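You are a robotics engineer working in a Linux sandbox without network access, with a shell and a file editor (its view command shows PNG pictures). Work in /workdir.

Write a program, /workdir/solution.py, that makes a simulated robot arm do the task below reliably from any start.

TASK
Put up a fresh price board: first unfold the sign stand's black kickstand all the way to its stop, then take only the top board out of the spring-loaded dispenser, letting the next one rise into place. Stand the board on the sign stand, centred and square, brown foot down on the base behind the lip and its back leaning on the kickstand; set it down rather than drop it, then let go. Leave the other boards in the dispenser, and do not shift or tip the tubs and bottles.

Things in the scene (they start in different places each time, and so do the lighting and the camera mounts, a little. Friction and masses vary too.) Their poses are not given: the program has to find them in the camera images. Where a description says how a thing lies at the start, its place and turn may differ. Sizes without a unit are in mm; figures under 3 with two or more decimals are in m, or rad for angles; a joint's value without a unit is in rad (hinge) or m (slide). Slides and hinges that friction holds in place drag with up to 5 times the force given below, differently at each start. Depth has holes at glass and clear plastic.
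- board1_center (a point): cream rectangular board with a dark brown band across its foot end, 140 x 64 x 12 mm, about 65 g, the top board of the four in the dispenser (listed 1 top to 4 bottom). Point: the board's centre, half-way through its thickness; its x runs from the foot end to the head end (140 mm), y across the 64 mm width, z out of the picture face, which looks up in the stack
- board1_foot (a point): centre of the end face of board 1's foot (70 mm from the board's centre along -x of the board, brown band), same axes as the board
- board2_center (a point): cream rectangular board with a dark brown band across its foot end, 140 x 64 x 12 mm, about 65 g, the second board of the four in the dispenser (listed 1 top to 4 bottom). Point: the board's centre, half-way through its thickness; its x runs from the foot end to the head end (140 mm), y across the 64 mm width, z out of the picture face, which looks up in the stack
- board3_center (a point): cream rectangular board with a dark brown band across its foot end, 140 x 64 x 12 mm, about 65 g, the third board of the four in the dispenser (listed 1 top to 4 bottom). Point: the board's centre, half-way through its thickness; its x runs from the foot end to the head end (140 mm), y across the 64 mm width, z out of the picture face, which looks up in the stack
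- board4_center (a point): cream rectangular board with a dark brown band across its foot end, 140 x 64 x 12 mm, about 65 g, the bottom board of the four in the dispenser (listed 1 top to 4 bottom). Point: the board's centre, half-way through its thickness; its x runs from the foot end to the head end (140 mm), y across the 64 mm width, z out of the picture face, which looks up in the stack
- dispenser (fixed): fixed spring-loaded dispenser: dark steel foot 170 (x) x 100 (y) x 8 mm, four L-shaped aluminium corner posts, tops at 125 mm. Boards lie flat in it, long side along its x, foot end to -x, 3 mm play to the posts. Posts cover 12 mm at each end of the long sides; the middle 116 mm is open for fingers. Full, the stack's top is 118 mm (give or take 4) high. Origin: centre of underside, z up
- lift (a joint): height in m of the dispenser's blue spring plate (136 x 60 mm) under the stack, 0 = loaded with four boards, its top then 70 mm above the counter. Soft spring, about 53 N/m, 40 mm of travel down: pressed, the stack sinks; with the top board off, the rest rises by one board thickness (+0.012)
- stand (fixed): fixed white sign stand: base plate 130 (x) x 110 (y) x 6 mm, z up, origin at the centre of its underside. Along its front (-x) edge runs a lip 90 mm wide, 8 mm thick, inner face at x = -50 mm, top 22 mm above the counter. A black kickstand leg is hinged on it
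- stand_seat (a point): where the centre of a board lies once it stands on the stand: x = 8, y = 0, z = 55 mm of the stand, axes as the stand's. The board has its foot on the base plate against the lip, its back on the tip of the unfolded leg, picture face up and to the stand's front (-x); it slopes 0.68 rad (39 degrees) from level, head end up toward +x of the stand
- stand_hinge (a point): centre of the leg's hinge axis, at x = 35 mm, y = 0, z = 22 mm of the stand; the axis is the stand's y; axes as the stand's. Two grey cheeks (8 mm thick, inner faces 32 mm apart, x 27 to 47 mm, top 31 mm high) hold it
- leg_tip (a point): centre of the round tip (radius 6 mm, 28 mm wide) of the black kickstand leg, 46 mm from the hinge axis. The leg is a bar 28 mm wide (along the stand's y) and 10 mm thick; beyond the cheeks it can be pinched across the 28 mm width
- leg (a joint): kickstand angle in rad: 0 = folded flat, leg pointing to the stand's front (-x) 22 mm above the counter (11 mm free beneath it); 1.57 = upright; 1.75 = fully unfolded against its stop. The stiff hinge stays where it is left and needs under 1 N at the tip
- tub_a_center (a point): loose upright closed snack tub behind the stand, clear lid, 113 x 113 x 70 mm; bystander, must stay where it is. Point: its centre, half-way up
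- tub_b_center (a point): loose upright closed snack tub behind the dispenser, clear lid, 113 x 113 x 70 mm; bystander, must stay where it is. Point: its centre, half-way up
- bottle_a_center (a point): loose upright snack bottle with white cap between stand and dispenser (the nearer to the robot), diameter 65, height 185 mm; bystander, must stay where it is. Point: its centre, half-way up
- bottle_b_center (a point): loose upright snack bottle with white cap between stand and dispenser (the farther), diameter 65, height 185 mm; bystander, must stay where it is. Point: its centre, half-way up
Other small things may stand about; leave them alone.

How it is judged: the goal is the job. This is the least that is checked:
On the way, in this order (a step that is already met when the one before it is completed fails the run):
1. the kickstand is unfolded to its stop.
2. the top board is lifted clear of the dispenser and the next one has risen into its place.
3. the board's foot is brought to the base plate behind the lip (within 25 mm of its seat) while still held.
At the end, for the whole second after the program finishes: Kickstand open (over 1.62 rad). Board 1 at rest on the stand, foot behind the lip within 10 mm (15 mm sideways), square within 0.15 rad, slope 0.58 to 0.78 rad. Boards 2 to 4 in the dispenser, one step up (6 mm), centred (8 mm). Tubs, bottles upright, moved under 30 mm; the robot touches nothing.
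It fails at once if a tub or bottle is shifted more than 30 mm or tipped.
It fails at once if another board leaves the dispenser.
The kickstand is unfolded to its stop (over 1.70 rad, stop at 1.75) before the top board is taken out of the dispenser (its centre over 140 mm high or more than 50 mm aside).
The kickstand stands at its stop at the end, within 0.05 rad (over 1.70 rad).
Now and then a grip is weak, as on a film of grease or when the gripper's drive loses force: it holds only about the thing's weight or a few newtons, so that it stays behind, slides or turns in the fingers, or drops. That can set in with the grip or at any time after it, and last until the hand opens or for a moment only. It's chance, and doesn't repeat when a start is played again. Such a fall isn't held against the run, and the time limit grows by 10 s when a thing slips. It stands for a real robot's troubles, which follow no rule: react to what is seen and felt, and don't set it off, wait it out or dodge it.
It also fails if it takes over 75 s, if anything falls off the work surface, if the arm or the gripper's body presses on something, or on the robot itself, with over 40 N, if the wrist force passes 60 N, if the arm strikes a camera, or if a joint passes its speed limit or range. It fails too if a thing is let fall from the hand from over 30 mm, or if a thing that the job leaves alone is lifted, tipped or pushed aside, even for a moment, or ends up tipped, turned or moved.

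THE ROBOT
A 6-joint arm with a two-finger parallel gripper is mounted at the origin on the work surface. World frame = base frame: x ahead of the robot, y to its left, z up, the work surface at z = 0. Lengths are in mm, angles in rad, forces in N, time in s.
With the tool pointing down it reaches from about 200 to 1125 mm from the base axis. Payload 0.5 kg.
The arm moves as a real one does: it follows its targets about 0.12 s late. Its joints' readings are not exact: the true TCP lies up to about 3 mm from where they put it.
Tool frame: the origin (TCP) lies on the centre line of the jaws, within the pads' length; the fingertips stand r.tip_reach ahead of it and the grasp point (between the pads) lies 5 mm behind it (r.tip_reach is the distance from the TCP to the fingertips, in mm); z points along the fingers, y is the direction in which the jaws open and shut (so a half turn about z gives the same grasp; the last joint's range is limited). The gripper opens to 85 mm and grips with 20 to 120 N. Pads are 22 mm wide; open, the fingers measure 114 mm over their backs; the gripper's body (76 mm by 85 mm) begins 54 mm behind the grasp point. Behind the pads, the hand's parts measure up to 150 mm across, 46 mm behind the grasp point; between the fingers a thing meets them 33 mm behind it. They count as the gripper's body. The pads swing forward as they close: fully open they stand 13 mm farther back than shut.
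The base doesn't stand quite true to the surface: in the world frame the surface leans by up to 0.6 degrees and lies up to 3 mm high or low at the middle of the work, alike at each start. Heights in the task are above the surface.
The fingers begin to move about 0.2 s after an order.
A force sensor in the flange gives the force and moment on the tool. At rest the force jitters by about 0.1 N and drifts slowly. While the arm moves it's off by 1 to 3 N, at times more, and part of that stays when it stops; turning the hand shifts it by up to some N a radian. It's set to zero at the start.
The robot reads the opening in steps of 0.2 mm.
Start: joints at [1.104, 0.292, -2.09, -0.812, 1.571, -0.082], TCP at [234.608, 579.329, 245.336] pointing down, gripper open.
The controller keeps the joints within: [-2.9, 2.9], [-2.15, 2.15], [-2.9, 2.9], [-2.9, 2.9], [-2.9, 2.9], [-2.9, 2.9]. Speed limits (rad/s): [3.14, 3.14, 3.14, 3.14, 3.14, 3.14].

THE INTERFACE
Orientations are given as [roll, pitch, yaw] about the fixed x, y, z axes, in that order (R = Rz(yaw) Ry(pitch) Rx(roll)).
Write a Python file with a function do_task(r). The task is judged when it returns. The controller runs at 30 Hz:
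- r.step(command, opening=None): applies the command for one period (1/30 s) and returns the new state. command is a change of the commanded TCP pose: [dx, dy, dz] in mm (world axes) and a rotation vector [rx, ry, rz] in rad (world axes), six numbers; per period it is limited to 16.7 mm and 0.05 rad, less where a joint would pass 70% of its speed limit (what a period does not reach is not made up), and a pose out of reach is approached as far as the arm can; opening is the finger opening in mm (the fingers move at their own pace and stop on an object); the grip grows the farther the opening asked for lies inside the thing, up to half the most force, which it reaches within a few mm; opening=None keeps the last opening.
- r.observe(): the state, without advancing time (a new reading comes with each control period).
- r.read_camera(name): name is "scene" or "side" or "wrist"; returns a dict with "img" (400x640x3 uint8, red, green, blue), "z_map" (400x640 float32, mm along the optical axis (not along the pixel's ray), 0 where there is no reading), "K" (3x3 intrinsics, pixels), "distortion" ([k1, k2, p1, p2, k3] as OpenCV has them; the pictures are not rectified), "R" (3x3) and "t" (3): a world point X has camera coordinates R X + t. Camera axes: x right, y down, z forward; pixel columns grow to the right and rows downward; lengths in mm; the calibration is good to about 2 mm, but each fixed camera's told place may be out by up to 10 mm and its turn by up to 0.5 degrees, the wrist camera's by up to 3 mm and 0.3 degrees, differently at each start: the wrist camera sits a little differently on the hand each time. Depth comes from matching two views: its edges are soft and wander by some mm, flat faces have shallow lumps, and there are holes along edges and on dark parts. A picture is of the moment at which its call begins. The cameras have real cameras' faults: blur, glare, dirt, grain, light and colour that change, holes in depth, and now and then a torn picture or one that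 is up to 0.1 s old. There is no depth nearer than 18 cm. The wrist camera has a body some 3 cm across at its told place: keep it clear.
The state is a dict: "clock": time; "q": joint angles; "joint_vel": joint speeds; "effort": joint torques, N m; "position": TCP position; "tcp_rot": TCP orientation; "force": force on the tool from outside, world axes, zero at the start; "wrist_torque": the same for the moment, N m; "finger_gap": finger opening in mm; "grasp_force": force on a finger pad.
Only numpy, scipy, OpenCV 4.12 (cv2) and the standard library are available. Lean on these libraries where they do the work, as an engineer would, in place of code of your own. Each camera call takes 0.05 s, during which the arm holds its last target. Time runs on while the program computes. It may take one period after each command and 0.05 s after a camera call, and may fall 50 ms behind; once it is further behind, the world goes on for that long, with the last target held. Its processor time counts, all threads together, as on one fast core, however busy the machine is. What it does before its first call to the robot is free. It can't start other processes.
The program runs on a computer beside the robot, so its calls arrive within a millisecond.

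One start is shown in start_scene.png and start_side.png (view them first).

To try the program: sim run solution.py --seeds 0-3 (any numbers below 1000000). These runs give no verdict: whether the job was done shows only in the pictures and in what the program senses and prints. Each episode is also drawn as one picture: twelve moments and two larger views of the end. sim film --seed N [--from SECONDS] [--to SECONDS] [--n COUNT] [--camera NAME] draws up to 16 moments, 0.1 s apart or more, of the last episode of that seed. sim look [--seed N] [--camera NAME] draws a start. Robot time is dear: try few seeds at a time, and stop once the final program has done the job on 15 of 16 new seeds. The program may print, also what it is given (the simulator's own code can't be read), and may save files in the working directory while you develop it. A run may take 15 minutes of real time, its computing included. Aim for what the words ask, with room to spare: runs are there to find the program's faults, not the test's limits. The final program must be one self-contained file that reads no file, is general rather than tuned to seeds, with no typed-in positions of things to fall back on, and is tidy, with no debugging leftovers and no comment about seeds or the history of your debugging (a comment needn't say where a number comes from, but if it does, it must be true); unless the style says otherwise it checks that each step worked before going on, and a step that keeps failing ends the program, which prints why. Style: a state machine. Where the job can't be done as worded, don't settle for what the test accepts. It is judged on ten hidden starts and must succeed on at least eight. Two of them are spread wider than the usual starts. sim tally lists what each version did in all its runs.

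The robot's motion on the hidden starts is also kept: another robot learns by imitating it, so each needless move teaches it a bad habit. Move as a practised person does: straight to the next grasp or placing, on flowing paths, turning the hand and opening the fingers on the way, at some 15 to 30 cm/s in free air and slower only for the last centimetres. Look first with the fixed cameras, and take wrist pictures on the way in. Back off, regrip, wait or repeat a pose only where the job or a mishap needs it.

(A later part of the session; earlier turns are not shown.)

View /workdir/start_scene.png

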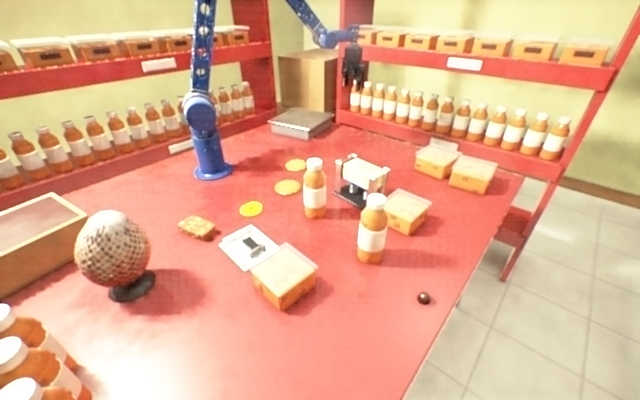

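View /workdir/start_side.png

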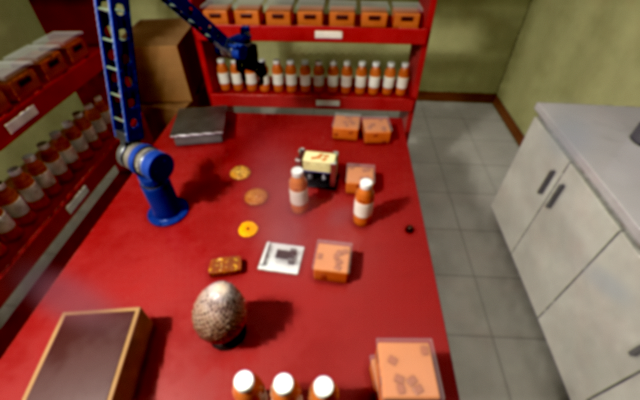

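```bash
cd /workdir; cat > solution.py <<'E'
"""Put up a fresh price board: unfold the kickstand, take the top board, stand it on the stand.

The fixed cameras give rough places and the obstacles. The wrist camera, its mount corrected by the
sight of its own finger pads, gives exact poses on the way in. `Job` is the state machine.
Lengths are in mm, angles in rad, forces in N; frames are 4x4 transforms.
"""
import functools

import cv2
import numpy as np
from scipy import ndimage
from scipy.optimize import least_squares
from scipy.spatial import cKDTree
from scipy.spatial.transform import Rotation, Slerp

cv2.setNumThreads(1)

# The things. A board's frame lies at the centre of its upper face, x toward the head.
BOARD_LENGTH, BOARD_WIDTH, BOARD_THICKNESS, BAND_LENGTH = 140.0, 64.0, 12.0, 18.0
STACK_TOP = 118.0
PLATE_LENGTH, PLATE_WIDTH, PLATE_TOP = 130.0, 110.0, 6.0
LIP_FACE, SEAT_SLOPE = -50.0, 0.68
HINGE = np.array([35.0, 0.0, 22.0])
LEG_LENGTH, LEG_WIDTH, LEG_STOP = 46.0, 28.0, 1.75
BOTTLE_HEIGHT, BOTTLE_RADIUS, TUB_HEIGHT = 185.0, 32.5, 70.0

# The robot. Link lengths are fitted to its joint and TCP readings.
PERIOD, LAG = 1 / 30, 0.12
FULL_OPENING, PAD_WIDTH, PAD_SWING = 85.0, 22.0, 13.0
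SHOULDER_HEIGHT, UPPER_ARM, FOREARM = 241.9, 557.4, 458.9
WRIST_LINK, WRIST_OFFSET, WRIST_TO_TCP = 146.6, 51.1, 197.5
EASY_JOINT_RANGE = np.array([2.75, 2.0, 2.72, 2.5, 2.75, 2.75])
START_SAG = (0.4, 0.7, 1.2)  # at the start the commanded TCP lies this far from its reading

# Motion.
FAST, SLOW, TOUCH = 280.0, 60.0, 15.0
ACCELERATION, TURN_RATE, JOINT_RATE = 700.0, 1.0, 1.5
MARGIN = 25.0  # clearance sought from obstacles
LOOK_HEIGHT, SEARCH_HEIGHT = 195.0, 290.0
BUMP_FORCE = 15.0

# Grips. The leg is pinched lightly, so that its end can turn between the pads.
LEG_OPENING, LEG_GRIP, PINCH_RADIUS, PINCH_DEPTH = 44.0, 27.2, 45.0, 10.0
BOARD_OPENING, BOARD_GRIP, BOARD_RELEASE, GRIP_DEPTH = 80.0, 56.0, 75.0, 8.5

SEARCH_AREA = (200.0, 900.0, -540.0, 500.0)  # x from, x to, y from, y to
TRIES = 4
UP = np.array([0.0, 0.0, 1.0])
DBG = {}  # DEV


# ---------------------------------------------------------------- geometry

def pose(position=(0, 0, 0), roll=0.0, pitch=0.0, yaw=0.0):
    frame = np.eye(4)
    frame[:3, :3] = Rotation.from_euler("xyz", [roll, pitch, yaw]).as_matrix()
    frame[:3, 3] = position
    return frame


HAND_DOWN = pose(roll=np.pi)
inverse = np.linalg.inv


def apply(frame, points):
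    return np.asarray(points) @ frame[:3, :3].T + frame[:3, 3]


def heading(frame):
    return np.arctan2(frame[1, 0], frame[0, 0])


def agree(first, second, distance, angle):
    between = inverse(first) @ second
    return np.linalg.norm(between[:3, 3]) < distance and Rotation.from_matrix(between[:3, :3]).magnitude() < angle


def fit_plane(points, tolerances):
    """Frame of the near-level plane that holds most of the points."""
    terms = np.c_[points[:, :2], np.ones(len(points))]
    plane = np.array([0.0, 0.0, np.median(points[:, 2])])
    for tolerance in tolerances:
        near = np.abs(points[:, 2] - terms @ plane) < tolerance
        plane = np.linalg.lstsq(terms[near], points[near, 2], rcond=None)[0]
    return pose((0, 0, plane[2]), np.arctan(plane[1]), -np.arctan(plane[0]))


class Grid:
    """A raster over x and y, for top-down maps."""

    def __init__(self, area, cell):
        self.cell = cell
        self.xy = np.dstack(np.meshgrid(np.arange(area[0], area[1], cell), np.arange(area[2], area[3], cell)))

    @classmethod
    def around(cls, centre, half, cell):
        x, y = centre
        return cls((x - half, x + half + cell / 2, y - half, y + half + cell / 2), cell)

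    def at_height(self, height):
        return np.dstack([self.xy, np.full(self.xy.shape[:2], height)])

    def draw(self, points, values=1.0):
        cells = np.round((points[:, :2] - self.xy[0, 0]) / self.cell).astype(int)
        inside = ((cells >= 0) & (cells < self.xy.shape[1::-1])).all(1)
        image = np.zeros(self.xy.shape[:2], np.float32)
        image[cells[inside, 1], cells[inside, 0]] = np.broadcast_to(values, len(points))[inside]
        return image

    def peak(self, scores):
        """Layer, place and value of the highest score in a stack of maps."""
        layer, row, column = np.unravel_index(np.argmax(scores), np.shape(scores))
        return layer, self.xy[row, column], scores[layer][row, column]

    def best_match(self, match, yaws):
        """Frame and score of the best match(yaw) map: first among the yaws, then close to the best of them."""
        yaws = yaws[self.peak([match(yaw) for yaw in yaws])[0]] + np.radians([-6, -3, 0, 3, 6])
        best, centre, score = self.peak([match(yaw) for yaw in yaws])
        return pose((*centre, 0), yaw=yaws[best]), score


@functools.lru_cache(maxsize=None)
def box_kernel(cell, length, width, yaw, ahead=0.0):
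    """Mask of a rectangle turned by yaw, its centre `ahead` along its own x."""
    xy = Grid.around((0, 0), cell * round(100 / cell), cell).xy @ pose(yaw=yaw)[:2, :2] - (ahead, 0)
    return np.clip(((length / 2, width / 2) - np.abs(xy)) / cell + 0.5, 0, 1).prod(-1).astype(np.float32)


def correlate(image, kernel):
    return cv2.filter2D(image, -1, kernel, borderType=cv2.BORDER_CONSTANT)


def square(size):
    return np.ones((size, size), np.uint8)


# ---------------------------------------------------------------- pictures

@functools.lru_cache(maxsize=None)
def pixel_rays(intrinsics, distortion):
    """Camera-frame rays of every second pixel."""
    pixels = np.dstack(np.meshgrid(np.arange(0, 640.0, 2), np.arange(0, 400.0, 2)))
    xy = cv2.undistortPoints(pixels.reshape(-1, 1, 2), np.reshape(intrinsics, (3, 3)), np.array(distortion))
    return np.dstack([xy.reshape(pixels.shape), np.ones(pixels.shape[:2])])


def sample(image, pixels, outside=0):
    pixels = pixels.astype(np.float32)
    return cv2.remap(image, pixels[..., 0], pixels[..., 1], cv2.INTER_LINEAR, borderValue=outside)


class View:
    """A picture, its depth at half size and its camera; `shift` corrects the camera's place, in camera axes."""

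    def __init__(self, shot, shift=(0, 0, 0)):
        self.image, self.depth = shot["img"], shot["z_map"][::2, ::2]
        self.K, self.distortion = np.array(shot["K"], float), np.array(shot["distortion"], float)
        self.camera = np.eye(4)
        self.camera[:3, :3] = np.transpose(shot["R"])
        self.camera[:3, 3] = self.camera[:3, :3] @ (np.array(shift) - shot["t"])

    @functools.cached_property
    def cloud(self):
        rays = pixel_rays(tuple(self.K.ravel()), tuple(self.distortion))
        return apply(self.camera, rays * self.depth[..., None])

    @functools.cached_property
    def sound(self):
        """Where the depth is neither a hole nor the smear at an edge."""
        spread = cv2.morphologyEx(cv2.medianBlur(self.depth, 3), cv2.MORPH_GRADIENT, square(3))
        return (self.depth > 0) & (spread < 0.04 * self.depth)

    @functools.cached_property
    def points(self):
        return self.cloud[self.sound]

    def points_in(self, frame, half_sizes):
        """The points within a box about the frame's origin, in that frame."""
        points = apply(inverse(frame), self.points)
        return points[(np.abs(points) < half_sizes).all(1)]

    def project(self, points):
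        local = (points - self.camera[:3, 3]) @ self.camera[:3, :3]
        xy = local[..., :2] / np.maximum(local[..., 2:], 1.0)
        r2 = np.minimum((xy ** 2).sum(-1, keepdims=True), 2.0)
        k1, k2, _, _, k3 = self.distortion
        return xy * (1 + r2 * (k1 + r2 * (k2 + r2 * k3))) * self.K.diagonal()[:2] + self.K[:2, 2]

    def colours(self, frame, xs, ys):
        """The colours seen on a patch of the frame's xy plane, one per row."""
        patch = np.dstack([*np.meshgrid(xs, ys), np.zeros((len(ys), len(xs)))])
        return sample(self.image, self.project(apply(frame, patch))).reshape(-1, 3).astype(float)


def edge(start, end, dark_side, pieces):
    """A model edge cut into pieces: rows of [start, end, a point on the darker side]."""
    knots = np.linspace(start, end, pieces + 1)
    return np.stack([knots[:-1], knots[1:], knots[:-1] + dark_side], axis=1)


def fit_edges(view, channel, edges, place, sigmas, reaches):
    """Fit parameters so that the model's edges, in the frame place(parameters), fall on edges of the picture.

    `sigmas` says how far from zero each parameter is expected, `reaches` how many pixels each round
    searches. Returns the parameters and the share of the edges that show where the fit puts them.
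    """
    grey = view.image[..., channel].astype(np.float32)
    middles, parameters = edges[:, :2].mean(1), np.zeros(len(sigmas))
    for reach in reaches:
        start, end, dark = view.project(apply(place(parameters), edges)).transpose(1, 0, 2)
        normal = (end - start)[:, ::-1] * (1, -1)
        normal *= (np.sign(((start - dark) * normal).sum(1)) / np.linalg.norm(normal, axis=1))[:, None]
        steps = np.arange(-reach - 2, reach + 2.1, 0.25)
        probes = steps[:, None] * normal[:, None]
        profiles = np.mean([sample(grey, (start + u * (end - start))[:, None] + probes, np.nan)
                            for u in np.linspace(0.1, 0.9, 5)], axis=0)
        slopes = 4 * np.nan_to_num(ndimage.gaussian_filter1d(profiles, 2.5, axis=1, order=1, mode="nearest"))[:, 8:-8]
        targets = (start + end) / 2 + steps[8:-8][slopes.argmax(1), None] * normal
        weights = np.clip((slopes.max(1) - 1.5) / 4, 0, 1)

        def misses(p):
            return ((view.project(apply(place(p), middles)) - targets) * normal).sum(1)

        parameters = least_squares(lambda p: np.r_[weights * misses(p), 0.3 * p / sigmas], parameters, x_scale=sigmas,
                                   loss="cauchy", f_scale=max(reach / 6, 0.5), max_nfev=8).x
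    return parameters, np.mean((np.abs(misses(parameters)) < 1.5) & (weights > 0.2))


def refine_in_plane(view, rough, edges):
    """The frame moved and turned in its xy plane onto the picture's edges, and the share of them found."""
    def place(p):
        return rough @ pose((p[0], p[1], 0), yaw=p[2])

    parameters, found = fit_edges(view, 1, edges, place, np.array([4, 4, 0.06]), (8, 3))
    DBG.update(found=found, par=parameters)  # DEV
    return (place(parameters) if found > 0.5 else rough), found


# ---------------------------------------------------------------- wrist camera

def fingertip_depth(tip_reach, gap):
    """How far the fingertips stand ahead of the TCP: the pads swing back on an arc as they open."""
    return tip_reach - PAD_SWING * (max(gap - 10.0, 0.0) / (FULL_OPENING - 10.0)) ** 2.3


def measure_mount(view, mount, tip, gap):
    """Error of the wrist camera's told place (camera axes) from where the open pads show, or None."""
    half, outline = PAD_WIDTH / 2, []
    for side in (-1, 1):
        y, into_pad = side * gap / 2, (0, side, 0)
        outline += [edge((-7, y, tip), (7, y, tip), into_pad, 4),
                    edge((-half, y, tip - 5), (-half, y, tip - 22), into_pad, 3),
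                    edge((half, y + side * 2, tip), (half, y + side * 6, tip), (-1, 0, 0), 2)]
    error, found = fit_edges(view, 0, np.vstack(outline), lambda p: view.camera @ pose(-p) @ inverse(mount),
                             np.full(3, 3.0), (9, 4, 2))
    return error if found > 0.7 and np.abs(error).max() < 7 else None


def counter_frame(view):
    points = view.points[::7]
    points = points[np.abs(points[:, 2]) < 20]
    return fit_plane(points, (6, 3, 1.5, 1.0)) if len(points) > 50 else np.eye(4)


def stand_relief(cell, yaw):
    """Heights of the stand from above, cut off at the top of its lip."""
    lip, leg, cheeks = (box_kernel(cell, length, width, yaw, ahead)
                        for length, width, ahead in ((8, 90, -54), (40, LEG_WIDTH, 15), (12, 48, 41)))
    return PLATE_TOP * box_kernel(cell, PLATE_LENGTH, PLATE_WIDTH, yaw) + (HINGE[2] - PLATE_TOP) * (lip + leg + cheeks)


def locate_stand(view, guess):
    """The stand's frame, from its relief and then from the edges of its plate, or None."""
    counter = counter_frame(view)
    points = view.points_in(counter, (np.inf, np.inf, 75))
    grid = Grid.around(guess[:2, 3], 130, 4.0)
    heights, seen = grid.draw(points, np.clip(points[:, 2], 0, HINGE[2])), grid.draw(points)

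    def match(yaw):
        relief = stand_relief(grid.cell, yaw)
        around = box_kernel(grid.cell, PLATE_LENGTH + 20, PLATE_WIDTH + 20, yaw)
        misfit = correlate(heights ** 2, around) - 2 * correlate(heights, relief) + correlate(seen, relief ** 2)
        return (correlate(seen, relief ** 2) - misfit) / (relief ** 2).sum()

    rough, score = grid.best_match(match, heading(guess) + np.radians(np.add.outer([0, 90, 180, 270], [-15, 0, 15]).ravel()))
    DBG.update(score=score)  # DEV
    if score < 0.3:
        return None
    x, y, z = PLATE_LENGTH / 2, PLATE_WIDTH / 2, PLATE_TOP
    outline = np.vstack([edge((4 - x, y, z), (x - 4, y, z), (0, 1, 0), 10),
                         edge((4 - x, -y, z), (x - 4, -y, z), (0, -1, 0), 10),
                         edge((x, 4 - y, z), (x, y - 4, z), (1, 0, 0), 10)])
    return refine_in_plane(view, counter @ rough, outline)[0]


def measure_leg(view, stand):
    """The leg's angle, from the depth points on it, or None."""
    hinge = stand @ pose(HINGE)
    points = view.points_in(hinge, (60, 11, 60))
    reach = np.hypot(points[:, 0], points[:, 2])
    points = points[(points[:, 2] > -6) & (reach > 22) & (reach < 56)]
    if len(points) < 20:
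        return None
    angles = np.arange(-0.1, 2.0, 0.01)
    along = np.outer(points[:, 0], -np.cos(angles)) + np.outer(points[:, 2], np.sin(angles))
    across = np.outer(points[:, 0], np.sin(angles)) + np.outer(points[:, 2], np.cos(angles))
    from_bar = np.hypot(along - np.clip(along, 0, LEG_LENGTH), across) - 5
    from_tip = np.hypot(along - LEG_LENGTH, across) - 6
    cost = np.minimum(np.abs(np.minimum(from_bar, from_tip)), 4).mean(0)
    # Points cannot lie on the face that looks away from the camera.
    eye = apply(inverse(hinge), view.camera[:3, 3])
    facing = np.sign(eye[0] * np.sin(angles) + eye[2] * np.cos(angles))
    cost += np.mean((across * facing < -3) & (along < LEG_LENGTH - 6), axis=0)
    DBG.update(legcost=cost.min(), n=len(points))  # DEV
    return angles[cost.argmin()] if cost.min() < 2.0 else None


def board_outline(start):
    """The long edges of a board's face from x = start on, and its head edge."""
    x, y = BOARD_LENGTH / 2, BOARD_WIDTH / 2
    return np.vstack([edge((start, y, 0), (x - 6, y, 0), (0, 1, 0), 8),
                      edge((start, -y, 0), (x - 6, -y, 0), (0, -1, 0), 8),
                      edge((x, 8 - y, 0), (x, y - 8, 0), (1, 0, 0), 5)])


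def locate_board(view, guess, yaws=np.radians([-24, -12, 0, 12, 24])):
    """Frame of a board whose upper face lies near the guess, and the share of its edges seen; or None, 0."""
    points = view.points_in(guess, (45, 25, 20))
    if len(points) < 50:
        return None, 0
    plane = guess @ fit_plane(points, (6, 3, 2))
    grid = Grid.around((0, 0), 130, 4.0)
    level = grid.draw(view.points_in(plane, (130, 130, 2.5)))

    def match(yaw):
        face = box_kernel(grid.cell, BOARD_LENGTH, BOARD_WIDTH, yaw)
        rim = box_kernel(grid.cell, BOARD_LENGTH + 24, BOARD_WIDTH + 24, yaw) - face
        return correlate(level, face - 0.7 * rim) / face.sum()

    rough, score = grid.best_match(match, yaws)
    DBG.update(score=score)  # DEV
    if score < 0.45:
        return None, 0
    rough = plane @ rough
    rough = rough @ fit_plane(view.points_in(rough, (55, 25, 4)), (3, 1.5))
    head, foot = (np.median(view.colours(rough, end * np.arange(57, 66, 4), np.arange(-20, 21, 8))[:, 1]) for end in (1, -1))
    if head < 0.8 * foot:
        rough = rough @ pose(yaw=np.pi)
    band, y = BAND_LENGTH - BOARD_LENGTH / 2, BOARD_WIDTH / 2
    return refine_in_plane(view, rough, np.vstack([board_outline(band + 3), edge((band, 8 - y, 0), (band, y - 8, 0), (-1, 0, 0), 5)]))


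def boards_in_sight(view):
    """Frames of the boards in a picture, however they lie: pale plane patches are tried one by one."""
    red, green = view.image[::2, ::2, 0], view.image[::2, ::2, 1]
    points = view.cloud[view.sound & (green > 0.75 * red)]
    points = points[apply(inverse(counter_frame(view)), points)[:, 2] > 8]
    points = points[np.unique(np.round(points / 5), axis=0, return_index=True)[1]]
    random, boards = np.random.default_rng(0), []
    for _ in range(6):
        if len(points) < 100:
            break
        centres = points[random.choice(len(points), 80)]
        patches = points[cKDTree(points).query(centres, 40)[1]]
        centres = patches.mean(1)
        normals = np.linalg.svd(patches - centres[:, None], full_matrices=False)[2][:, 2]
        normals *= np.sign(normals[:, 2:])
        offsets = points - centres[:, None]
        members = (np.abs(np.einsum("ijk,ik->ij", offsets, normals)) < 2.5) & (np.linalg.norm(offsets, axis=2) < 90)
        best = np.argmax(members.sum(1) * (normals[:, 2] > 0.3))
        guess = pose(points[members[best]].mean(0), -np.arcsin(normals[best, 1]), np.arctan2(*normals[best, ::2]))
        board, found = locate_board(view, guess, np.radians(np.arange(-90, 90, 12)))
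        print("  cand", guess[:3, 3], guess[:3, 2], members[best].sum(), DBG)  # DEV
        if found > 0.5:
            boards.append(board)
        points = points[~members[best]]
    return boards


def shows_picture(view, board):
    """Whether the board's upper face carries the orange picture."""
    colours = view.colours(board, np.arange(-35, 46, 3), np.arange(-24, 25, 3))
    paleness = colours[:, 1] / (colours[:, 0] + 1)
    return np.mean(paleness < 0.88 * np.percentile(paleness, 85)) > 0.1


def locate_held_board(view, expected):
    """Frame of the held board, which may have slid or turned between the pads, or None."""
    outline = board_outline(28)

    def fit(start):
        def place(p):
            return start @ pose((p[0], 0, p[1]), pitch=p[2])

        parameters, found = fit_edges(view, 1, outline, place, np.array([3, 1.5, 0.05]), (8, 3))
        DBG.update(held=parameters, found=found)  # DEV
        return place(parameters) if found > 0.7 else None

    board = fit(expected)
    if board is not None:
        return board
    slides = np.arange(-50.0, 51.0, 2.0)
    turns = np.array([expected @ pose(pitch=pitch) for pitch in np.arange(-0.8, 0.81, 0.04)])
    middles, outward = outline[:, :2].mean(1), 1.5 * (outline[:, 2] - outline[:, 0])
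    probes = np.array([middles - outward, middles + outward])[:, None] + slides[:, None, None] * (1, 0, 0)
    pixels = view.project(np.array([apply(turn, probes) for turn in turns]))
    grey = sample(view.image[..., 1].astype(np.float32), pixels.reshape(-1, len(outline), 2), np.nan).reshape(pixels.shape[:-1])
    contrast = np.clip(np.nan_to_num(grey[:, 0] - grey[:, 1]), 0, 40).sum(-1)
    turn, slide = np.unravel_index(contrast.argmax(), contrast.shape)
    return fit(turns[turn] @ pose((slides[slide], 0, 0)))


# ---------------------------------------------------------------- fixed cameras

def similarity(image, seen, template, window, noise):
    """Normalised correlation of a map with a template over the seen cells, discounted where few are seen."""
    count = correlate(seen, window) + 1
    template_sum, image_sum = correlate(seen, template), correlate(seen * image, window)
    covariance = correlate(seen * image, template) - template_sum * image_sum / count
    template_spread = np.maximum(correlate(seen, template ** 2) - template_sum ** 2 / count, 1)
    image_spread = correlate(seen * image ** 2, window) - image_sum ** 2 / count + noise ** 2 * count
    return covariance / np.sqrt(template_spread * image_spread) * np.sqrt(count / window.sum())


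def solid_columns(points, floor):
    """The height map of the points, bottles rounded out on their unseen sides, filled down to the floor."""
    grid = Grid(SEARCH_AREA, 8.0)
    points = points[np.argsort(points[:, 2])]
    tops = grid.draw(points, points[:, 2])
    labels, count = ndimage.label(cv2.dilate((tops > 160).astype(np.uint8), square(2)))
    for label in range(1, count + 1):
        cap = (labels == label) & (tops > 160)
        if 5 < cap.sum() < 60 and abs(tops[cap].max() - BOTTLE_HEIGHT) < 15:
            radius = np.linalg.norm(grid.xy - grid.xy[cap].mean(0), axis=-1)
            tops = np.maximum(tops, np.interp(radius, (18, 22, BOTTLE_RADIUS - 2, BOTTLE_RADIUS), (BOTTLE_HEIGHT, 155, 130, 0)))
    columns = np.c_[grid.xy[tops > 0], tops[tops > 0]]
    points = np.vstack([columns - drop * UP for drop in range(0, 260, 12)])
    return points[points[:, 2] > floor]


class Survey:
    """The counter as the fixed cameras see it: rough places of the things, and what is in the way."""

    def __init__(self, views):
        self.views, self.grid = views, Grid(SEARCH_AREA, 6.0)
        self.counters, self.heights, self.holes, clouds = [], [], [], []
        for view in views:
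            xy = view.points[:, :2]
            points = view.points[((xy > SEARCH_AREA[::2]) & (xy < SEARCH_AREA[1::2])).all(1)]
            counter = fit_plane(points[np.abs(points[:, 2]) < 40][::7], (20, 10, 5))
            heights = np.where(view.depth > 0, apply(inverse(counter), view.cloud)[..., 2], PLATE_TOP)
            self.counters.append(counter)
            self.heights.append(heights.astype(np.float32))
            self.holes.append(cv2.morphologyEx((view.depth == 0).astype(np.float32), cv2.MORPH_OPEN, square(7)))
            clouds.append(apply(inverse(counter), points))
        self.points = np.vstack(clouds)

    def stand_guesses(self):
        """The likeliest places of the stand, best first: a low white plate with a dark, raised middle."""
        grid, yaws, score = self.grid, np.radians([-36, -18, 0, 18, 36]), 0
        for view, counter, heights, holes in zip(self.views, self.counters, self.heights, self.holes):
            pixels = view.project(apply(counter, grid.at_height(PLATE_TOP)))
            hidden = cv2.dilate(np.maximum(np.abs(heights) > 45, holes), square(2))
            seen = (sample(hidden, pixels / 2, 1) < 0.3).astype(np.float32)
            white = np.log(sample(view.image, pixels)[..., 1:].min(-1) + np.float32(25)) - 5
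            raised = np.clip(sample(heights, pixels / 2), -5, 15)
            layers = []
            for yaw in yaws:
                window, leg = box_kernel(grid.cell, 170, 150, yaw), box_kernel(grid.cell, 55, 45, yaw, 10)
                plate = box_kernel(grid.cell, PLATE_LENGTH, PLATE_WIDTH, yaw)
                layers.append(2 * similarity(white, seen, plate - 1.2 * leg, window, 0.1)
                              + similarity(raised, seen, plate + leg, window, 2.0))
            score = score + np.array(layers)
        guesses = []
        for _ in range(TRIES):
            best, centre, _ = grid.peak(score)
            DBG.setdefault("sg", []).append(round(float(_), 2))  # DEV
            guesses.append(pose((*centre, 0), yaw=yaws[best]))
            score[:, np.linalg.norm(grid.xy - centre, axis=-1) < 120] = -1
        return guesses

    def stack_guess(self):
        """Rough frame of the top board, or None: a board-sized plateau at the stack's height."""
        grid, heights = self.grid, self.points[:, 2]
        level = cv2.morphologyEx(grid.draw(self.points[np.abs(heights - STACK_TOP) < 13]), cv2.MORPH_CLOSE, square(3))
        level -= 2 * cv2.dilate(grid.draw(self.points[heights > 145]), square(3))

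        def match(yaw):
            face = box_kernel(grid.cell, BOARD_LENGTH + 10, BOARD_WIDTH + 8, yaw)
            return correlate(level, face / face.sum())

        frame, score = grid.best_match(match, np.radians(np.arange(-84, 90, 12)))
        return pose(STACK_TOP * UP) @ frame if score > 0.4 else None

    def tubs(self):
        """Points on the clear lids: holes in the depth where no camera sees through to the counter."""
        lids = self.grid.at_height(TUB_HEIGHT)
        hole, clear = False, False
        for view, counter, heights, holes in zip(self.views, self.counters, self.heights, self.holes):
            pixels = view.project(apply(counter, lids)) / 2
            missing = sample(holes, pixels) > 0.5
            hole, clear = hole | missing, clear | (~missing & (sample(heights, pixels) < TUB_HEIGHT - 20))
        return lids[hole & ~clear]

    def obstacles(self):
        heights = self.points[:, 2]
        return solid_columns(np.vstack([self.points[(heights > 55) & (heights < 260)], self.tubs()]), 20)


def stack_level(view, stack):
    """Height of the surface that a fixed camera sees in the dispenser, relative to the stack frame, or None."""
    points = view.points_in(stack, (45, 18, 28))
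    return np.median(points[:, 2]) if len(points) > 12 else None


# ---------------------------------------------------------------- paths

def arm_shape(hands):
    """For each hand pose: joint angles, wrist centre, direction of the wrist link and normal of the arm's plane."""
    def dot(a, b):
        return (a * b).sum(1)

    axis = hands[:, :3, 2]
    wrist = hands[:, :3, 3] - WRIST_TO_TCP * axis
    bearing = np.arctan2(wrist[:, 1], wrist[:, 0]) - np.arcsin(WRIST_OFFSET / np.hypot(wrist[:, 0], wrist[:, 1]))
    left = np.c_[-np.sin(bearing), np.cos(bearing), np.zeros(len(hands))]
    ahead, back = np.cross(left, UP), np.cross(left, axis)
    back /= np.linalg.norm(back, axis=1, keepdims=True)
    joint = wrist + WRIST_LINK * back
    reach, rise = dot(joint, ahead), joint[:, 2] - SHOULDER_HEIGHT
    elbow = np.arccos(np.clip((reach ** 2 + rise ** 2 - UPPER_ARM ** 2 - FOREARM ** 2) / (2 * UPPER_ARM * FOREARM), -1, 1))
    shoulder = np.arctan2(reach, rise) - np.arctan2(FOREARM * np.sin(elbow), UPPER_ARM + FOREARM * np.cos(elbow))
    joints = np.c_[bearing, shoulder, -elbow, np.pi / 2 + np.arctan2(back[:, 2], -dot(back, ahead)) - shoulder - elbow,
                   np.arccos(-dot(axis, left)), np.arctan2(dot(back, hands[:, :3, 1]), -dot(back, hands[:, :3, 0]))]
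    return joints, wrist, back, left


def board_spheres(board):
    """Spheres (x, y, z, radius) round the rim of a board."""
    rim = [(x, y, -BOARD_THICKNESS / 2) for x in np.linspace(-63, 63, 5) for y in (-25, 25)]
    return [(*centre, 10) for centre in apply(board, rim)]


def blend(first, second, shares, positions):
    """Poses at the positions, turned from the first pose's attitude toward the second's by the shares."""
    poses = np.tile(np.eye(4), (len(positions), 1, 1))
    poses[:, :3, :3] = Slerp([0, 1], Rotation.from_matrix([first[:3, :3], second[:3, :3]]))(shares).as_matrix()
    poses[:, :3, 3] = positions
    return poses


def arc_lengths(positions):
    return np.r_[0, np.cumsum(np.linalg.norm(np.diff(positions, axis=0), axis=1))]


def interpolate(at, knots, positions):
    return np.transpose([np.interp(at, knots, coordinate) for coordinate in np.transpose(positions)])


def bezier(*controls):
    points, u = np.array(controls, float)[:, None], np.linspace(0, 1, 30)[:, None]
    while len(points) > 1:
        points = points[:-1] * (1 - u) + points[1:] * u
    return points[0]


def path_along(line, start, goal, lead_in=0.0, lead_out=0.0, count=80):
    """Evenly spaced poses along a polyline; the hand turns from start to goal between the two leads."""
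    knots = arc_lengths(line)
    lengths = np.linspace(0, knots[-1], count)
    begin, end = min(lead_in, knots[-1] / 3), max(knots[-1] - lead_out, 2 * knots[-1] / 3)
    u = np.clip((lengths - begin) / (end - begin + 1e-9), 0, 1)
    return blend(start, goal, np.clip(u * u * (3 - 2 * u), 0, 1), interpolate(lengths, knots, line))


def straight(start, goal, lead_in=0.0):
    return path_along([start[:3, 3], goal[:3, 3]], start, goal, lead_in)


def descent(start, goal, direction, lead):
    """A path that goes on downward from the start and ends with a straight lead along the direction."""
    begin, entry = start[:3, 3], goal[:3, 3] - lead * direction
    third = np.linalg.norm(entry - begin) / 3
    curve = bezier(begin, begin - third / 2 * UP, entry - third * direction, entry)
    return path_along(np.vstack([curve, goal[:3, 3]]), start, goal, 0, lead)


def timed(path, entry_speed, exit_speed=0.0, slow_start=0.0, slow_end=0.0):
    """One pose per period along the path, within the limits on speed, turning, joint speed and acceleration."""
    positions, turns = path[:, :3, 3], Rotation.from_matrix(path[:, :3, :3])
    lengths = arc_lengths(positions) + 1e-4 * np.arange(len(path))
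    angles = np.r_[0, np.cumsum((turns[1:] * turns[:-1].inv()).magnitude())]
    bending = np.gradient(np.gradient(positions, lengths, axis=0), lengths, axis=0)
    curvature = ndimage.gaussian_filter1d(np.linalg.norm(bending, axis=1), 1.5)
    joint_change = np.abs(np.gradient(np.unwrap(arm_shape(path)[0], axis=0), lengths, axis=0)).max(1)
    limit = np.min([np.where((lengths < slow_start) | (lengths[-1] - lengths < slow_end), SLOW, FAST),
                    TURN_RATE / (np.gradient(angles, lengths) + 1e-9), JOINT_RATE / (joint_change + 1e-9),
                    np.sqrt(1.5 * ACCELERATION / (curvature + 1e-9))], axis=0)
    limit[[0, -1]] = entry_speed, exit_speed
    gain = 2 * ACCELERATION * lengths
    speeding_up = np.minimum.accumulate(limit ** 2 - gain) + gain
    slowing_down = np.minimum.accumulate((limit ** 2 + gain)[::-1])[::-1] - gain
    speeds = np.sqrt(np.maximum(np.minimum(speeding_up, slowing_down), 0))
    times = np.r_[0, np.cumsum(2 * np.diff(lengths) / (speeds[1:] + speeds[:-1] + 1e-6))]
    ticks = np.linspace(0, times[-1], int(np.ceil(times[-1] / PERIOD)) + 1)[1:]
    poses = np.tile(np.eye(4), (len(ticks), 1, 1))
    poses[:, :3, :3] = Slerp(times, turns)(ticks).as_matrix()
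    poses[:, :3, 3] = interpolate(ticks, times, positions)
    return poses


class Planner:
    """Rates poses and picks paths that keep the robot off the obstacle points and within its joints' range."""

    def __init__(self, obstacles, camera):
        self.obstacles, self.tree = obstacles, cKDTree(obstacles)
        self.camera = (*camera, 20)

    def clearance(self, hands, gap, load=()):
        """Free distance, up to the margin, for each pose and each sphere covering hand, wrist and load."""
        knuckle = 48 + 11 * gap / FULL_OPENING
        finger = np.array([(0, gap / 2 + 3, -6, 9), (0, gap / 2 + 6, -25, 12), (0, knuckle, -51, 16), (0, knuckle - 8, -72, 18)])
        body = [(0, 0, -100, 45), (0, 0, -135, 42), (0, 0, -168, 36), (0, 0, -WRIST_TO_TCP, 32)]
        on_hand = np.array([*finger, *(finger * (1, -1, 1, 1)), *body, self.camera, *load])
        on_link = np.array([(50, 0, 26), (100, 0, 28), *((WRIST_LINK, -side, 35) for side in (0, 30, 60, 85))])
        _, wrist, back, left = arm_shape(hands)
        centres = np.concatenate([np.einsum("nij,kj->nki", hands[:, :3, :3], on_hand[:, :3]) + hands[:, None, :3, 3],
                                  wrist[:, None] + on_link[:, :1] * back[:, None] + on_link[:, 1:2] * left[:, None]], axis=1)
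        radii = np.r_[on_hand[:, 3], on_link[:, 2]]
        clearance = np.minimum(self.tree.query(centres, distance_upper_bound=radii.max() + MARGIN)[0] - radii, MARGIN)
        clearance[:, len(on_hand):] = np.minimum(clearance, centres[..., 2] - radii - MARGIN)[:, len(on_hand):]
        return clearance

    def penalty(self, hands, gap, load=()):
        hands = np.asarray(hands)
        crowding = MARGIN - self.clearance(hands, gap, load)
        strain = np.maximum(np.abs(arm_shape(hands)[0]) - EASY_JOINT_RANGE, 0)
        return (crowding ** 2).sum() + 10 * (np.maximum(crowding - MARGIN + 4, 0) ** 2).sum() + 1e5 * (strain ** 2).sum()

    def feasible(self, hands, gap):
        hands = np.asarray(hands)
        return self.clearance(hands, gap).min() > -5 and (np.abs(arm_shape(hands)[0]) < EASY_JOINT_RANGE + 0.13).all()

    def route(self, start, goal, gap, lead_in, lead_out, load=()):
        """The shortest clear arch from start to goal, with straight upright leads at its ends."""
        begin, end = start[:3, 3], goal[:3, 3]
        first, last = begin + lead_in * UP, end + lead_out * UP
        options = []
        for rise in (0, 30, 60, 95, 135, 180):
            height = max(first[2], last[2]) + rise
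            near, far = np.r_[first[:2], height], np.r_[last[:2], height]
            for share in (0.5, 0.25, 0.1):
                corner = share * (far - near)
                line = np.vstack([begin, bezier(first, near, near + corner), bezier(far - corner, far, last), end])
                options.append((arc_lengths(line)[-1] + 8 / share, line))
        best_cost, best = np.inf, None
        for cost, line in sorted(options, key=lambda option: option[0]):
            if cost < best_cost:
                cost += 0.2 * self.penalty(path_along(line, start, goal, lead_in, lead_out, 26)[2:], gap, load)
                if cost < best_cost:
                    best_cost, best = cost, line
        DBG["clear"] = self.clearance(path_along(best, start, goal, lead_in, lead_out, 26)[2:], gap, load).min().round()  # DEV
        return path_along(best, start, goal, lead_in, lead_out, 120)


# ---------------------------------------------------------------- the arm

class Arm:
    """The robot, commanded in absolute poses."""

    def __init__(self, r):
        self.r, self.state = r, r.observe()
        self.target = pose(START_SAG) @ self.hand
        self.velocity = np.zeros(3)
        self.force_zero, self.recent_forces = np.zeros(3), [self.state["force"]]

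    @property
    def hand(self):
        return pose(self.state["position"], *self.state["tcp_rot"])

    @property
    def force(self):
        return self.state["force"] - self.force_zero

    @property
    def gap(self):
        return self.state["finger_gap"]

    def tare(self):
        self.force_zero = np.mean(self.recent_forces, axis=0)

    def bumped(self):
        return np.linalg.norm(self.force) > BUMP_FORCE

    def step(self, target, opening=None):
        move = target[:3, 3] - self.target[:3, 3]
        turn = Rotation.from_matrix(target[:3, :3] @ self.target[:3, :3].T).as_rotvec()
        share = 1 / max(1, np.linalg.norm(move) / 16, np.linalg.norm(turn) / 0.048)
        self.state = self.r.step(np.r_[move, turn] * share, opening)
        self.target = blend(self.target, target, [share], [self.target[:3, 3] + share * move])[0]
        self.velocity = share * move / PERIOD
        self.recent_forces = [*self.recent_forces[-3:], self.state["force"]]

    def nudge(self, move, opening=None):
        self.step(pose(move) @ self.target, opening)

    def timed(self, path, **speeds):
        """Poses along the path that take up the present speed."""
        return timed(path, np.linalg.norm(self.velocity), **speeds)

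    def play(self, poses, opening=None, until=lambda: False):
        """Follow the poses; returns those left over if `until` cuts the move short, else None."""
        for index, target in enumerate(poses):
            self.step(target, opening)
            if until():
                return poses[index + 1:]
        return None

    def follow(self, path, opening=None, until=lambda: False, **speeds):
        """Follow the path; False if `until` cuts the move short."""
        return self.play(self.timed(path, **speeds), opening, until) is None

    def wait(self, seconds, opening=None, until=lambda: False):
        self.play([self.target] * round(seconds / PERIOD), opening, until)

    def brake(self):
        velocity = self.velocity
        periods = int(np.linalg.norm(velocity) / (2 * ACCELERATION * PERIOD)) + 1
        for share in np.linspace(1, 0, periods + 1)[1:]:
            self.nudge(share * velocity * PERIOD)

    def ease_off(self, opening=None):
        """Take the load off a contact: aim for where the hand is."""
        self.nudge(self.state["position"] - self.target[:3, 3], opening)
        self.velocity = np.zeros(3)

    def giving_way(self, *directions):
        """A small move that eases the force on the hand along each direction."""
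        return sum(direction * np.clip(0.012 * (self.force @ direction), -0.4, 0.4) for direction in directions)


# ---------------------------------------------------------------- the job

class GiveUp(Exception):
    """A step keeps failing, or cannot be done."""


class Job:
    """The state machine. Each state is a method that acts, checks the result and returns the next state.

    survey_counter > go_to_stand > find_stand > pinch_leg > swing_leg > leave_stand > find_board >
    grasp_board > carry_board > check_grip > set_board_down > check_board > done (None).
    A leg short of its stop leads back to go_to_stand, a lost board to search_board and go_to_board.
    """

    def __init__(self, r):
        self.r, self.arm = r, Arm(r)
        self.failures, self.mount_errors = {}, []
        self.mount = self.planner = self.fixed_views = self.stand_guesses = None
        self.stand = self.stack = self.board = self.grip = self.lost_at = None
        self.leg, self.leg_lean, self.stop_felt = None, 0.0, False
        self.board_taken = False

    def run(self):
        state = self.survey_counter
        while state is not None:
            print(f"{self.arm.state['clock']:.2f} {state.__name__}", DBG); DBG.clear()  # DEV
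            state = state()

    def retry(self, reason, state):
        self.failures[reason] = self.failures.get(reason, 0) + 1
        self.arm.brake()
        if self.failures[reason] >= TRIES:
            raise GiveUp(reason)
        print(f"Trying again: {reason}.")
        return state

    # ---- shared by the states

    def tip(self, gap):
        return fingertip_depth(self.r.tip_reach, gap)

    def mount_error(self):
        return np.median(self.mount_errors, axis=0) if self.mount_errors else np.zeros(3)

    def look(self):
        """A wrist picture, its camera corrected by what the open pads have shown so far."""
        shot = self.r.read_camera("wrist")
        if self.arm.gap > FULL_OPENING - 1:
            error = measure_mount(View(shot), self.mount, self.tip(self.arm.gap), self.arm.gap)
            if error is not None:
                self.mount_errors.append(error)
        return View(shot, self.mount_error())

    def way_to_look_at(self, place, height=LOOK_HEIGHT, lead_in=0.0):
        """Poses that bring the hand above the place, already sinking toward it."""
        goal = pose((*place[:2, 3], max(height, place[2, 3] + 75)), yaw=heading(place)) @ pose((-20, 0, 0)) @ HAND_DOWN
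        return self.arm.timed(self.planner.route(self.arm.target, goal, FULL_OPENING, lead_in, 25), exit_speed=SLOW)

    def travel(self, poses):
        """Follow the poses, opening the fingers fully once they are above the bottles."""
        rest = self.arm.play(poses, until=lambda: self.arm.state["position"][2] > BOTTLE_HEIGHT - 20)
        if rest is not None:
            self.arm.play(rest, FULL_OPENING)

    def back_out(self, opening=None):
        """Withdraw the fingers along their own direction after a mishap."""
        arm = self.arm
        arm.ease_off(opening)
        arm.wait(0.5, until=lambda: opening is None or arm.gap > opening - 3)
        arm.follow(straight(arm.target, arm.target @ pose((0, 0, -30))))

    def hand_on_leg(self, angle, lean):
        """The hand with the end of the leg between its pads, leaning toward the stand's back."""
        end = HINGE + PINCH_RADIUS * np.array([-np.cos(angle), 0, np.sin(angle)])
        return self.stand @ pose(end, pitch=lean) @ HAND_DOWN @ pose((0, 0, PINCH_DEPTH - self.tip(LEG_WIDTH)))

    def grip_on_board(self, shift, lean):
        """The hand in the board's frame, leaning toward the head, the pads' lowest corner GRIP_DEPTH deep."""
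        depth = GRIP_DEPTH - PAD_WIDTH / 2 * np.sin(abs(lean))
        return pose((shift, 0, -depth), pitch=lean) @ HAND_DOWN @ pose((0, 0, -self.tip(BOARD_WIDTH)))

    def seat(self, steeper=0.0, play=0.0):
        """The board's frame with its foot on the plate, `play` behind the lip."""
        slope = SEAT_SLOPE + steeper
        foot = (LIP_FACE + BOARD_THICKNESS * np.sin(slope) + play, 0, PLATE_TOP)
        return self.stand @ pose(foot, pitch=-slope) @ pose((BOARD_LENGTH / 2, 0, BOARD_THICKNESS))

    def hand_at_touchdown(self):
        """The hand when the foot meets the plate, the board still clear of lip and leg."""
        return self.seat(0.04, 3.5) @ self.grip

    def hand_empty(self):
        return self.arm.gap < BOARD_WIDTH - 4

    def board_lost(self):
        self.lost_at = pose(self.arm.state["position"] + 0.15 * self.arm.velocity, yaw=heading(self.stand))
        return self.retry("the board slipped out of the fingers", self.search_board)

    def stack_has_risen(self):
        """False if the fixed cameras that see into the dispenser find it a board lower than at first."""
        verdict = True
        for name, first_view in self.fixed_views.items():
            before, now = stack_level(first_view, self.stack), stack_level(View(self.r.read_camera(name)), self.stack)
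            print("  risen", name, before, now)  # DEV
            if before is not None and now is not None:
                verdict = now > before - 0.6 * BOARD_THICKNESS
                if verdict:
                    break
        return verdict

    # ---- states

    def survey_counter(self):
        self.mount = inverse(self.arm.hand) @ View(self.r.read_camera("wrist")).camera
        self.fixed_views = {name: View(self.r.read_camera(name)) for name in ("scene", "side")}
        survey = Survey(list(self.fixed_views.values()))
        self.stack = self.board = survey.stack_guess()
        if self.stack is None:
            return self.retry("the fixed cameras do not show the dispenser", self.survey_counter)
        self.stand_guesses = survey.stand_guesses()
        self.planner = Planner(survey.obstacles(), self.mount[:3, 3])
        return self.go_to_stand

    def go_to_stand(self):
        self.travel(self.way_to_look_at(self.stand_guesses[0] if self.stand is None else self.stand))
        return self.find_stand

    def find_stand(self):
        for _ in range(2):
            view = self.look()
            if self.stand is None:
                self.stand = locate_stand(view, self.stand_guesses[0])
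            self.leg = None if self.stand is None else measure_leg(view, self.stand)
            if self.leg is not None:
                print("  stand", self.stand[:3, 3], round(heading(self.stand), 2), round(self.leg, 2))  # DEV
                return self.go_to_board if self.leg_is_open() else self.pinch_leg
        if self.stand is None:
            self.stand_guesses.pop(0)
        return self.retry("the wrist camera does not show the stand and its leg", self.go_to_stand)

    def leg_is_open(self):
        return self.leg is not None and self.leg > LEG_STOP - (0.09 if self.stop_felt else 0.025)

    def pinch_leg(self):
        arm = self.arm

        def cost(lean):
            swing = [self.hand_on_leg(angle, lean) for angle in np.linspace(self.leg, LEG_STOP, 3)]
            return self.planner.penalty(swing, LEG_OPENING) + 300 * abs(lean)

        self.leg_lean = min((0.0, 0.15, 0.3, -0.15), key=cost)
        goal = self.hand_on_leg(self.leg, self.leg_lean)
        print("  lean", self.leg_lean, self.planner.clearance(np.array([goal]), LEG_OPENING).min().round())  # DEV
        arm.tare()
        if not arm.follow(descent(arm.target, goal, -UP, 35), LEG_OPENING, arm.bumped, slow_end=8):
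            self.back_out()
            self.stand_guesses, self.stand = [self.stand] * TRIES, None
            return self.retry("the fingers met something above the leg", self.go_to_stand)
        arm.wait(0.2, LEG_GRIP)
        arm.tare()
        for _ in range(round(0.6 / PERIOD)):
            arm.nudge(arm.giving_way(self.stand[:3, 1]))
            if abs(arm.gap - LEG_WIDTH) < 2 and arm.state["grasp_force"] > 1.5:
                return self.swing_leg
        self.back_out(LEG_OPENING)
        return self.retry("the fingers did not close on the leg", self.go_to_stand)

    def swing_leg(self):
        """Lead the leg round its hinge, steering by where the hand really is, until the stop is felt."""
        arm, rates, drags = self.arm, [0.0], []
        front, across, up = -self.stand[:3, 0], self.stand[:3, 1], self.stand[:3, 2]
        centre = self.hand_on_leg(0, self.leg_lean)[:3, 3] - PINCH_RADIUS * front
        for _ in range(round(4 / PERIOD)):
            spoke = arm.state["position"] - centre
            angle = np.arctan2(spoke @ up, spoke @ front)
            outward = np.cos(angle) * front + np.sin(angle) * up
            drags.append(arm.force @ np.cross(outward, across))
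            DBG["swing"] = (round(angle, 2), round(np.median(drags), 1), round(drags[-1], 1)); DBG["rad"] = max(DBG.get("rad", 0), round(abs(arm.force @ outward)))  # DEV
            self.stop_felt = angle > LEG_STOP - 0.1 and drags[-1] > max(np.median(drags[-15:]) + 5, 11)
            if self.stop_felt or angle > LEG_STOP + 0.3 or np.linalg.norm(arm.force) > 35:
                break
            rates.append(min(rates[-1] + 0.2, np.interp(angle, (LEG_STOP - 0.55, LEG_STOP - 0.1), (1.4, 0.6))))
            ahead = angle + PERIOD * sum(rates[-round(LAG / PERIOD) - 1:])
            onward = np.cos(ahead) * up - np.sin(ahead) * front
            arm.nudge(onward * rates[-1] * PERIOD * PINCH_RADIUS + arm.giving_way(across, outward))
        arm.ease_off(LEG_OPENING)
        arm.wait(0.6, until=lambda: arm.gap > LEG_WIDTH + 1)
        return self.leave_stand

    def leave_stand(self):
        """Set off for the dispenser, and look back at the leg as soon as it is within the depth's range."""
        arm = self.arm
        rest = arm.play(self.way_to_look_at(self.board, lead_in=85), until=lambda: arm.state["position"][2] > 140)
        self.leg = measure_leg(self.look(), self.stand)
        print("  leg", self.leg)  # DEV
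        if not self.leg_is_open():
            return self.retry("the kickstand is not seen at its stop", self.go_to_stand)
        self.travel(rest)
        return self.find_board

    def go_to_board(self):
        self.travel(self.way_to_look_at(self.board))
        return self.find_board

    def find_board(self):
        for _ in range(2):
            view = self.look()
            board, found = locate_board(view, self.board)
            if found > 0.6:
                break
        if board is None:
            return self.retry("the wrist camera does not show the board", self.go_to_board)
        print("  board", board[:3, 3], round(heading(board), 2), board[:3, 2], apply(inverse(counter_frame(view)), board[:3, 3])[2].round(1), np.round(self.mount_errors, 1).tolist())  # DEV
        self.board = board
        if self.lost_at is None:
            self.stack = board
        return self.grasp_board

    def choose_grip(self):
        """The grip that leaves most room both here and at the stand; square and central if that will do."""
        in_dispenser = not self.board_taken and agree(self.board, self.stack, 8, 0.1)
        shifts = (0, 20) if in_dispenser else (0, 20, -20, 40, -40, 55)
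        leans = (0, 0.15, 0.3, 0.45, 0.6) if in_dispenser else (0, 0.15, 0.3, 0.45, 0.6, -0.2)
        near_stack = np.linalg.norm(self.planner.obstacles[:, :2] - self.stack[:2, 3], axis=1) < 100
        here = Planner(self.planner.obstacles[~near_stack], self.mount[:3, 3]) if in_dispenser else self.planner
        seat, options = self.seat(), []
        for shift in shifts:
            for lean in leans:
                grip = self.grip_on_board(shift, lean)
                picking = [self.board @ grip, self.board @ grip @ pose((0, 0, -40))]
                if in_dispenser or (here.feasible(picking, BOARD_OPENING) and self.planner.feasible([seat @ grip], BOARD_RELEASE)):
                    cost = here.penalty(picking, BOARD_OPENING) / 2 + self.planner.penalty([seat @ grip], BOARD_RELEASE)
                    options.append((cost + 300 * abs(lean) + 5 * abs(shift), shift, lean))
        if not options:
            raise GiveUp("the board lies where the hand cannot grip it without hitting something")
        print("  grip", np.array(min(options)), self.planner.clearance(np.array([seat @ self.grip_on_board(*min(options)[1:])]), 75).min().round())  # DEV
        return self.grip_on_board(*min(options)[1:])

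    def grasp_board(self):
        arm = self.arm
        self.grip = self.choose_grip()
        goal = self.board @ self.grip
        arm.tare()
        if not arm.follow(descent(arm.target, goal, goal[:3, 2], 25), BOARD_OPENING, arm.bumped, slow_end=6):
            self.back_out()
            return self.retry("the fingers met something above the board", self.go_to_board)
        arm.wait(0.7, BOARD_GRIP, until=lambda: arm.state["grasp_force"] > 30)
        too_deep = (goal[:3, 3] - arm.state["position"]) @ self.board[:3, 2]
        print("  grasp", round(arm.gap, 1), round(arm.state["grasp_force"]), arm.state["position"] - goal[:3, 3])  # DEV
        if abs(arm.gap - BOARD_WIDTH) > 3 or too_deep > 2.2:
            self.back_out(BOARD_OPENING)
            return self.retry("the fingers did not close on the board alone", self.go_to_board)
        return self.carry_board

    def carry_board(self):
        arm = self.arm
        path = self.planner.route(arm.target, pose(45 * UP) @ self.hand_at_touchdown(), BOARD_WIDTH, 30, 30,
                                  board_spheres(inverse(self.grip)))
        poses = arm.timed(path, exit_speed=2 * SLOW, slow_start=8)
        if not self.board_taken:
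            poses = arm.play(poses, until=lambda: self.hand_empty() or np.linalg.norm(arm.state["position"] - self.stack[:3, 3]) > 110)
            if self.hand_empty():
                return self.board_lost()
            self.board_taken = True
            if not any(self.stack_has_risen() for _ in range(TRIES)):
                raise GiveUp("the next board has not risen in the dispenser")
        if poses is not None and arm.play(poses, until=self.hand_empty) is not None:
            return self.board_lost()
        return self.check_grip

    def check_grip(self):
        """See how the board sits in the fingers now, and allow for it if it has slid or turned."""
        view = self.look()
        hand = view.camera @ inverse(self.mount @ pose(self.mount_error()))
        expected = hand @ inverse(self.grip)
        board = locate_held_board(view, expected)
        if board is not None and not agree(board, expected, 2.5, 0.04):
            print("  moved in hand", (inverse(expected) @ board)[:3, 3], Rotation.from_matrix((inverse(expected) @ board)[:3, :3]).as_rotvec())  # DEV
            self.grip = inverse(board) @ hand
        return self.set_board_down

    def set_board_down(self):
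        arm, goal = self.arm, self.hand_at_touchdown()
        arm.tare()

        def height():
            return arm.state["position"][2] - goal[2, 3]

        def interrupted():
            return self.hand_empty() or arm.bumped()

        if arm.follow(descent(arm.target, pose(2 * UP) @ goal, -UP, 15), until=interrupted, exit_speed=TOUCH, slow_end=5):
            arm.tare()
            sinking = [pose(-depth * UP) @ arm.target for depth in np.arange(1, 16) * TOUCH * PERIOD]
            arm.play(sinking, until=lambda: interrupted() or (height() < 4 and arm.force[2] > 3))
        print("  touch", round(height(), 1), arm.force)  # DEV
        if self.hand_empty():
            return self.board_lost()
        if height() > 6:
            arm.ease_off()
            arm.follow(straight(arm.target, pose(45 * UP) @ goal))
            return self.retry("the board met something above its seat", self.check_grip)
        # Lean it back onto the leg and draw the foot to the lip while the fingers begin to open.
        resting = pose(height() * UP) @ self.seat(0.005, 1.0) @ self.grip
        arm.play(path_along([arm.target[:3, 3], resting[:3, 3]], arm.target, resting, count=5)[1:], BOARD_RELEASE)
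        arm.wait(0.6, until=lambda: arm.gap > BOARD_WIDTH + 4)
        return self.check_board

    def check_board(self):
        """Withdraw the hand to where the wrist camera sees the whole board, and see that it is seated."""
        arm, start = self.arm, self.arm.target
        goals = [blend(start, self.stand @ HAND_DOWN, [upright], [start[:3, 3] - back * start[:3, 2] + (105 - 0.8 * back) * UP])[0]
                 for back, upright in ((45, 0.4), (20, 0.7), (0, 1.0))]
        paths = [straight(start, goal, 20) for goal in goals]
        arm.follow(min(paths, key=lambda path: self.planner.penalty(path[::16], BOARD_RELEASE)))
        for _ in range(TRIES):
            board, _ = locate_board(self.look(), self.seat())
            if board is not None: print("  FINAL", (inverse(self.seat()) @ board)[:3, 3], Rotation.from_matrix((inverse(self.seat()) @ board)[:3, :3]).as_rotvec(), DBG)  # DEV
            if board is not None and agree(board, self.seat(), 7, 0.07):
                print("The board stands on the stand.")
                return None
        self.lost_at = self.stand
        return self.retry("the board is not seated on the stand", self.search_board)

    def search_board(self):
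        """Find the board that was lost, never mistaking the next one in the dispenser for it."""
        self.arm.step(self.arm.target, BOARD_RELEASE)
        height = SEARCH_HEIGHT if self.board_taken else LOOK_HEIGHT + 30
        for offset in ((0, 0, 0), (-90, 130, 0), (-90, -130, 0), (130, 0, 0)):
            self.travel(self.way_to_look_at(self.lost_at @ pose(offset), height))
            self.arm.wait(0.2, FULL_OPENING)
            view = self.look()
            boards = boards_in_sight(view)
            fallen = [board for board in boards if not agree(board, self.stack, 8, 0.1)]
            if fallen or (boards and not self.board_taken):
                self.board = (fallen or boards)[0]
                break
        else:
            raise GiveUp("the board that slipped is nowhere to be seen lying on its back")
        if not shows_picture(view, self.board):
            raise GiveUp("the board fell face down, and the hand cannot turn it over")
        if fallen:
            self.map_round_board(view)
        return self.go_to_board

    def map_round_board(self, view):
        """Replace the obstacles near a fallen board by what the wrist camera sees there, low things included."""
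        def near(points):
            return np.linalg.norm(points[:, :2] - self.board[:2, 3], axis=1) < 160

        counter, points = counter_frame(view), view.points
        on_board = (np.abs(apply(inverse(self.board), points) + (0, 0, 6)) < (76, 38, 12)).all(1)
        points = points[near(points) & ~on_board & (apply(inverse(counter), points)[:, 2] > 9)]
        known = self.planner.obstacles
        lids = known[:, 2] == TUB_HEIGHT
        self.planner = Planner(np.vstack([known[~near(known) | lids], solid_columns(points, 5)]), self.mount[:3, 3])


def do_task(r):
    try:
        Job(r).run()
    except GiveUp as reason:
        print(f"Stopped: {reason}.")
E
mv solution.py dev/master.py; cat > dev/mk.sh <<'E'
cd /workdir/dev; (cat master.py; echo "np.set_printoptions(precision=2,suppress=True,linewidth=200,legacy='1.25')"; cat $1 harness.py) > devsol.py
grep -v '# DEV$' master.py > ../solution.py
E
sh dev/mk.sh; cd dev; cat > t6.py <<'E'
from util import *
from master import *
import glob,time
L=[s for f in glob.glob('run_*.pkl') for c,o,s in pickle.load(open(f,'rb'))[0]][::5]
H=np.array([pose(s['position'],*s['tcp_rot']) for s in L]);Q=np.array([s['q'] for s in L]);print(np.abs(arm_shape(H)[0]-Q).max(0))
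ims=[]
for f in sorted(glob.glob('p0_*.pkl')):
    d=pickle.load(open(f,'rb'));t=time.process_time()
    s=Survey([View(d['scene']),View(d['side'])]);g=s.stand_guesses();k=s.stack_guess();o=s.obstacles()
    gr=Grid(SEARCH_AREA,4.);o=o[np.argsort(o[:,2])];im=cv2.applyColorMap(cv2.dilate(gr.draw(o,o[:,2]),square(2)).clip(0,255).astype(np.uint8),cv2.COLORMAP_TURBO)
    for T in (g[0],k): cv2.circle(im,tuple(((T[:2,3]-gr.xy[0,0])/4).astype(int)),4,(255,255,255),-1)
    ims.append(im[::-1])
cv2.imwrite('b.png',np.vstack([np.hstack(ims[:10]),np.hstack(ims[10:])]))
for f in sorted(glob.glob('p1_*.pkl')):
    sh,pics,log=pickle.load(open(f,'rb'));s=Survey([View(sh['scene']),View(sh['side'])]);g=s.stand_guesses();k=s.stack_guess()
    DBG.clear();t=time.process_time();S=locate_stand(View(pics[0][1]),g[0]);print(S[:3,3],DBG,time.process_time()-t)
    DBG.clear();print('  false:',locate_stand(View(pics[-1][1]),k) is None,DBG.get('score'))
E
python3 t6.py
```

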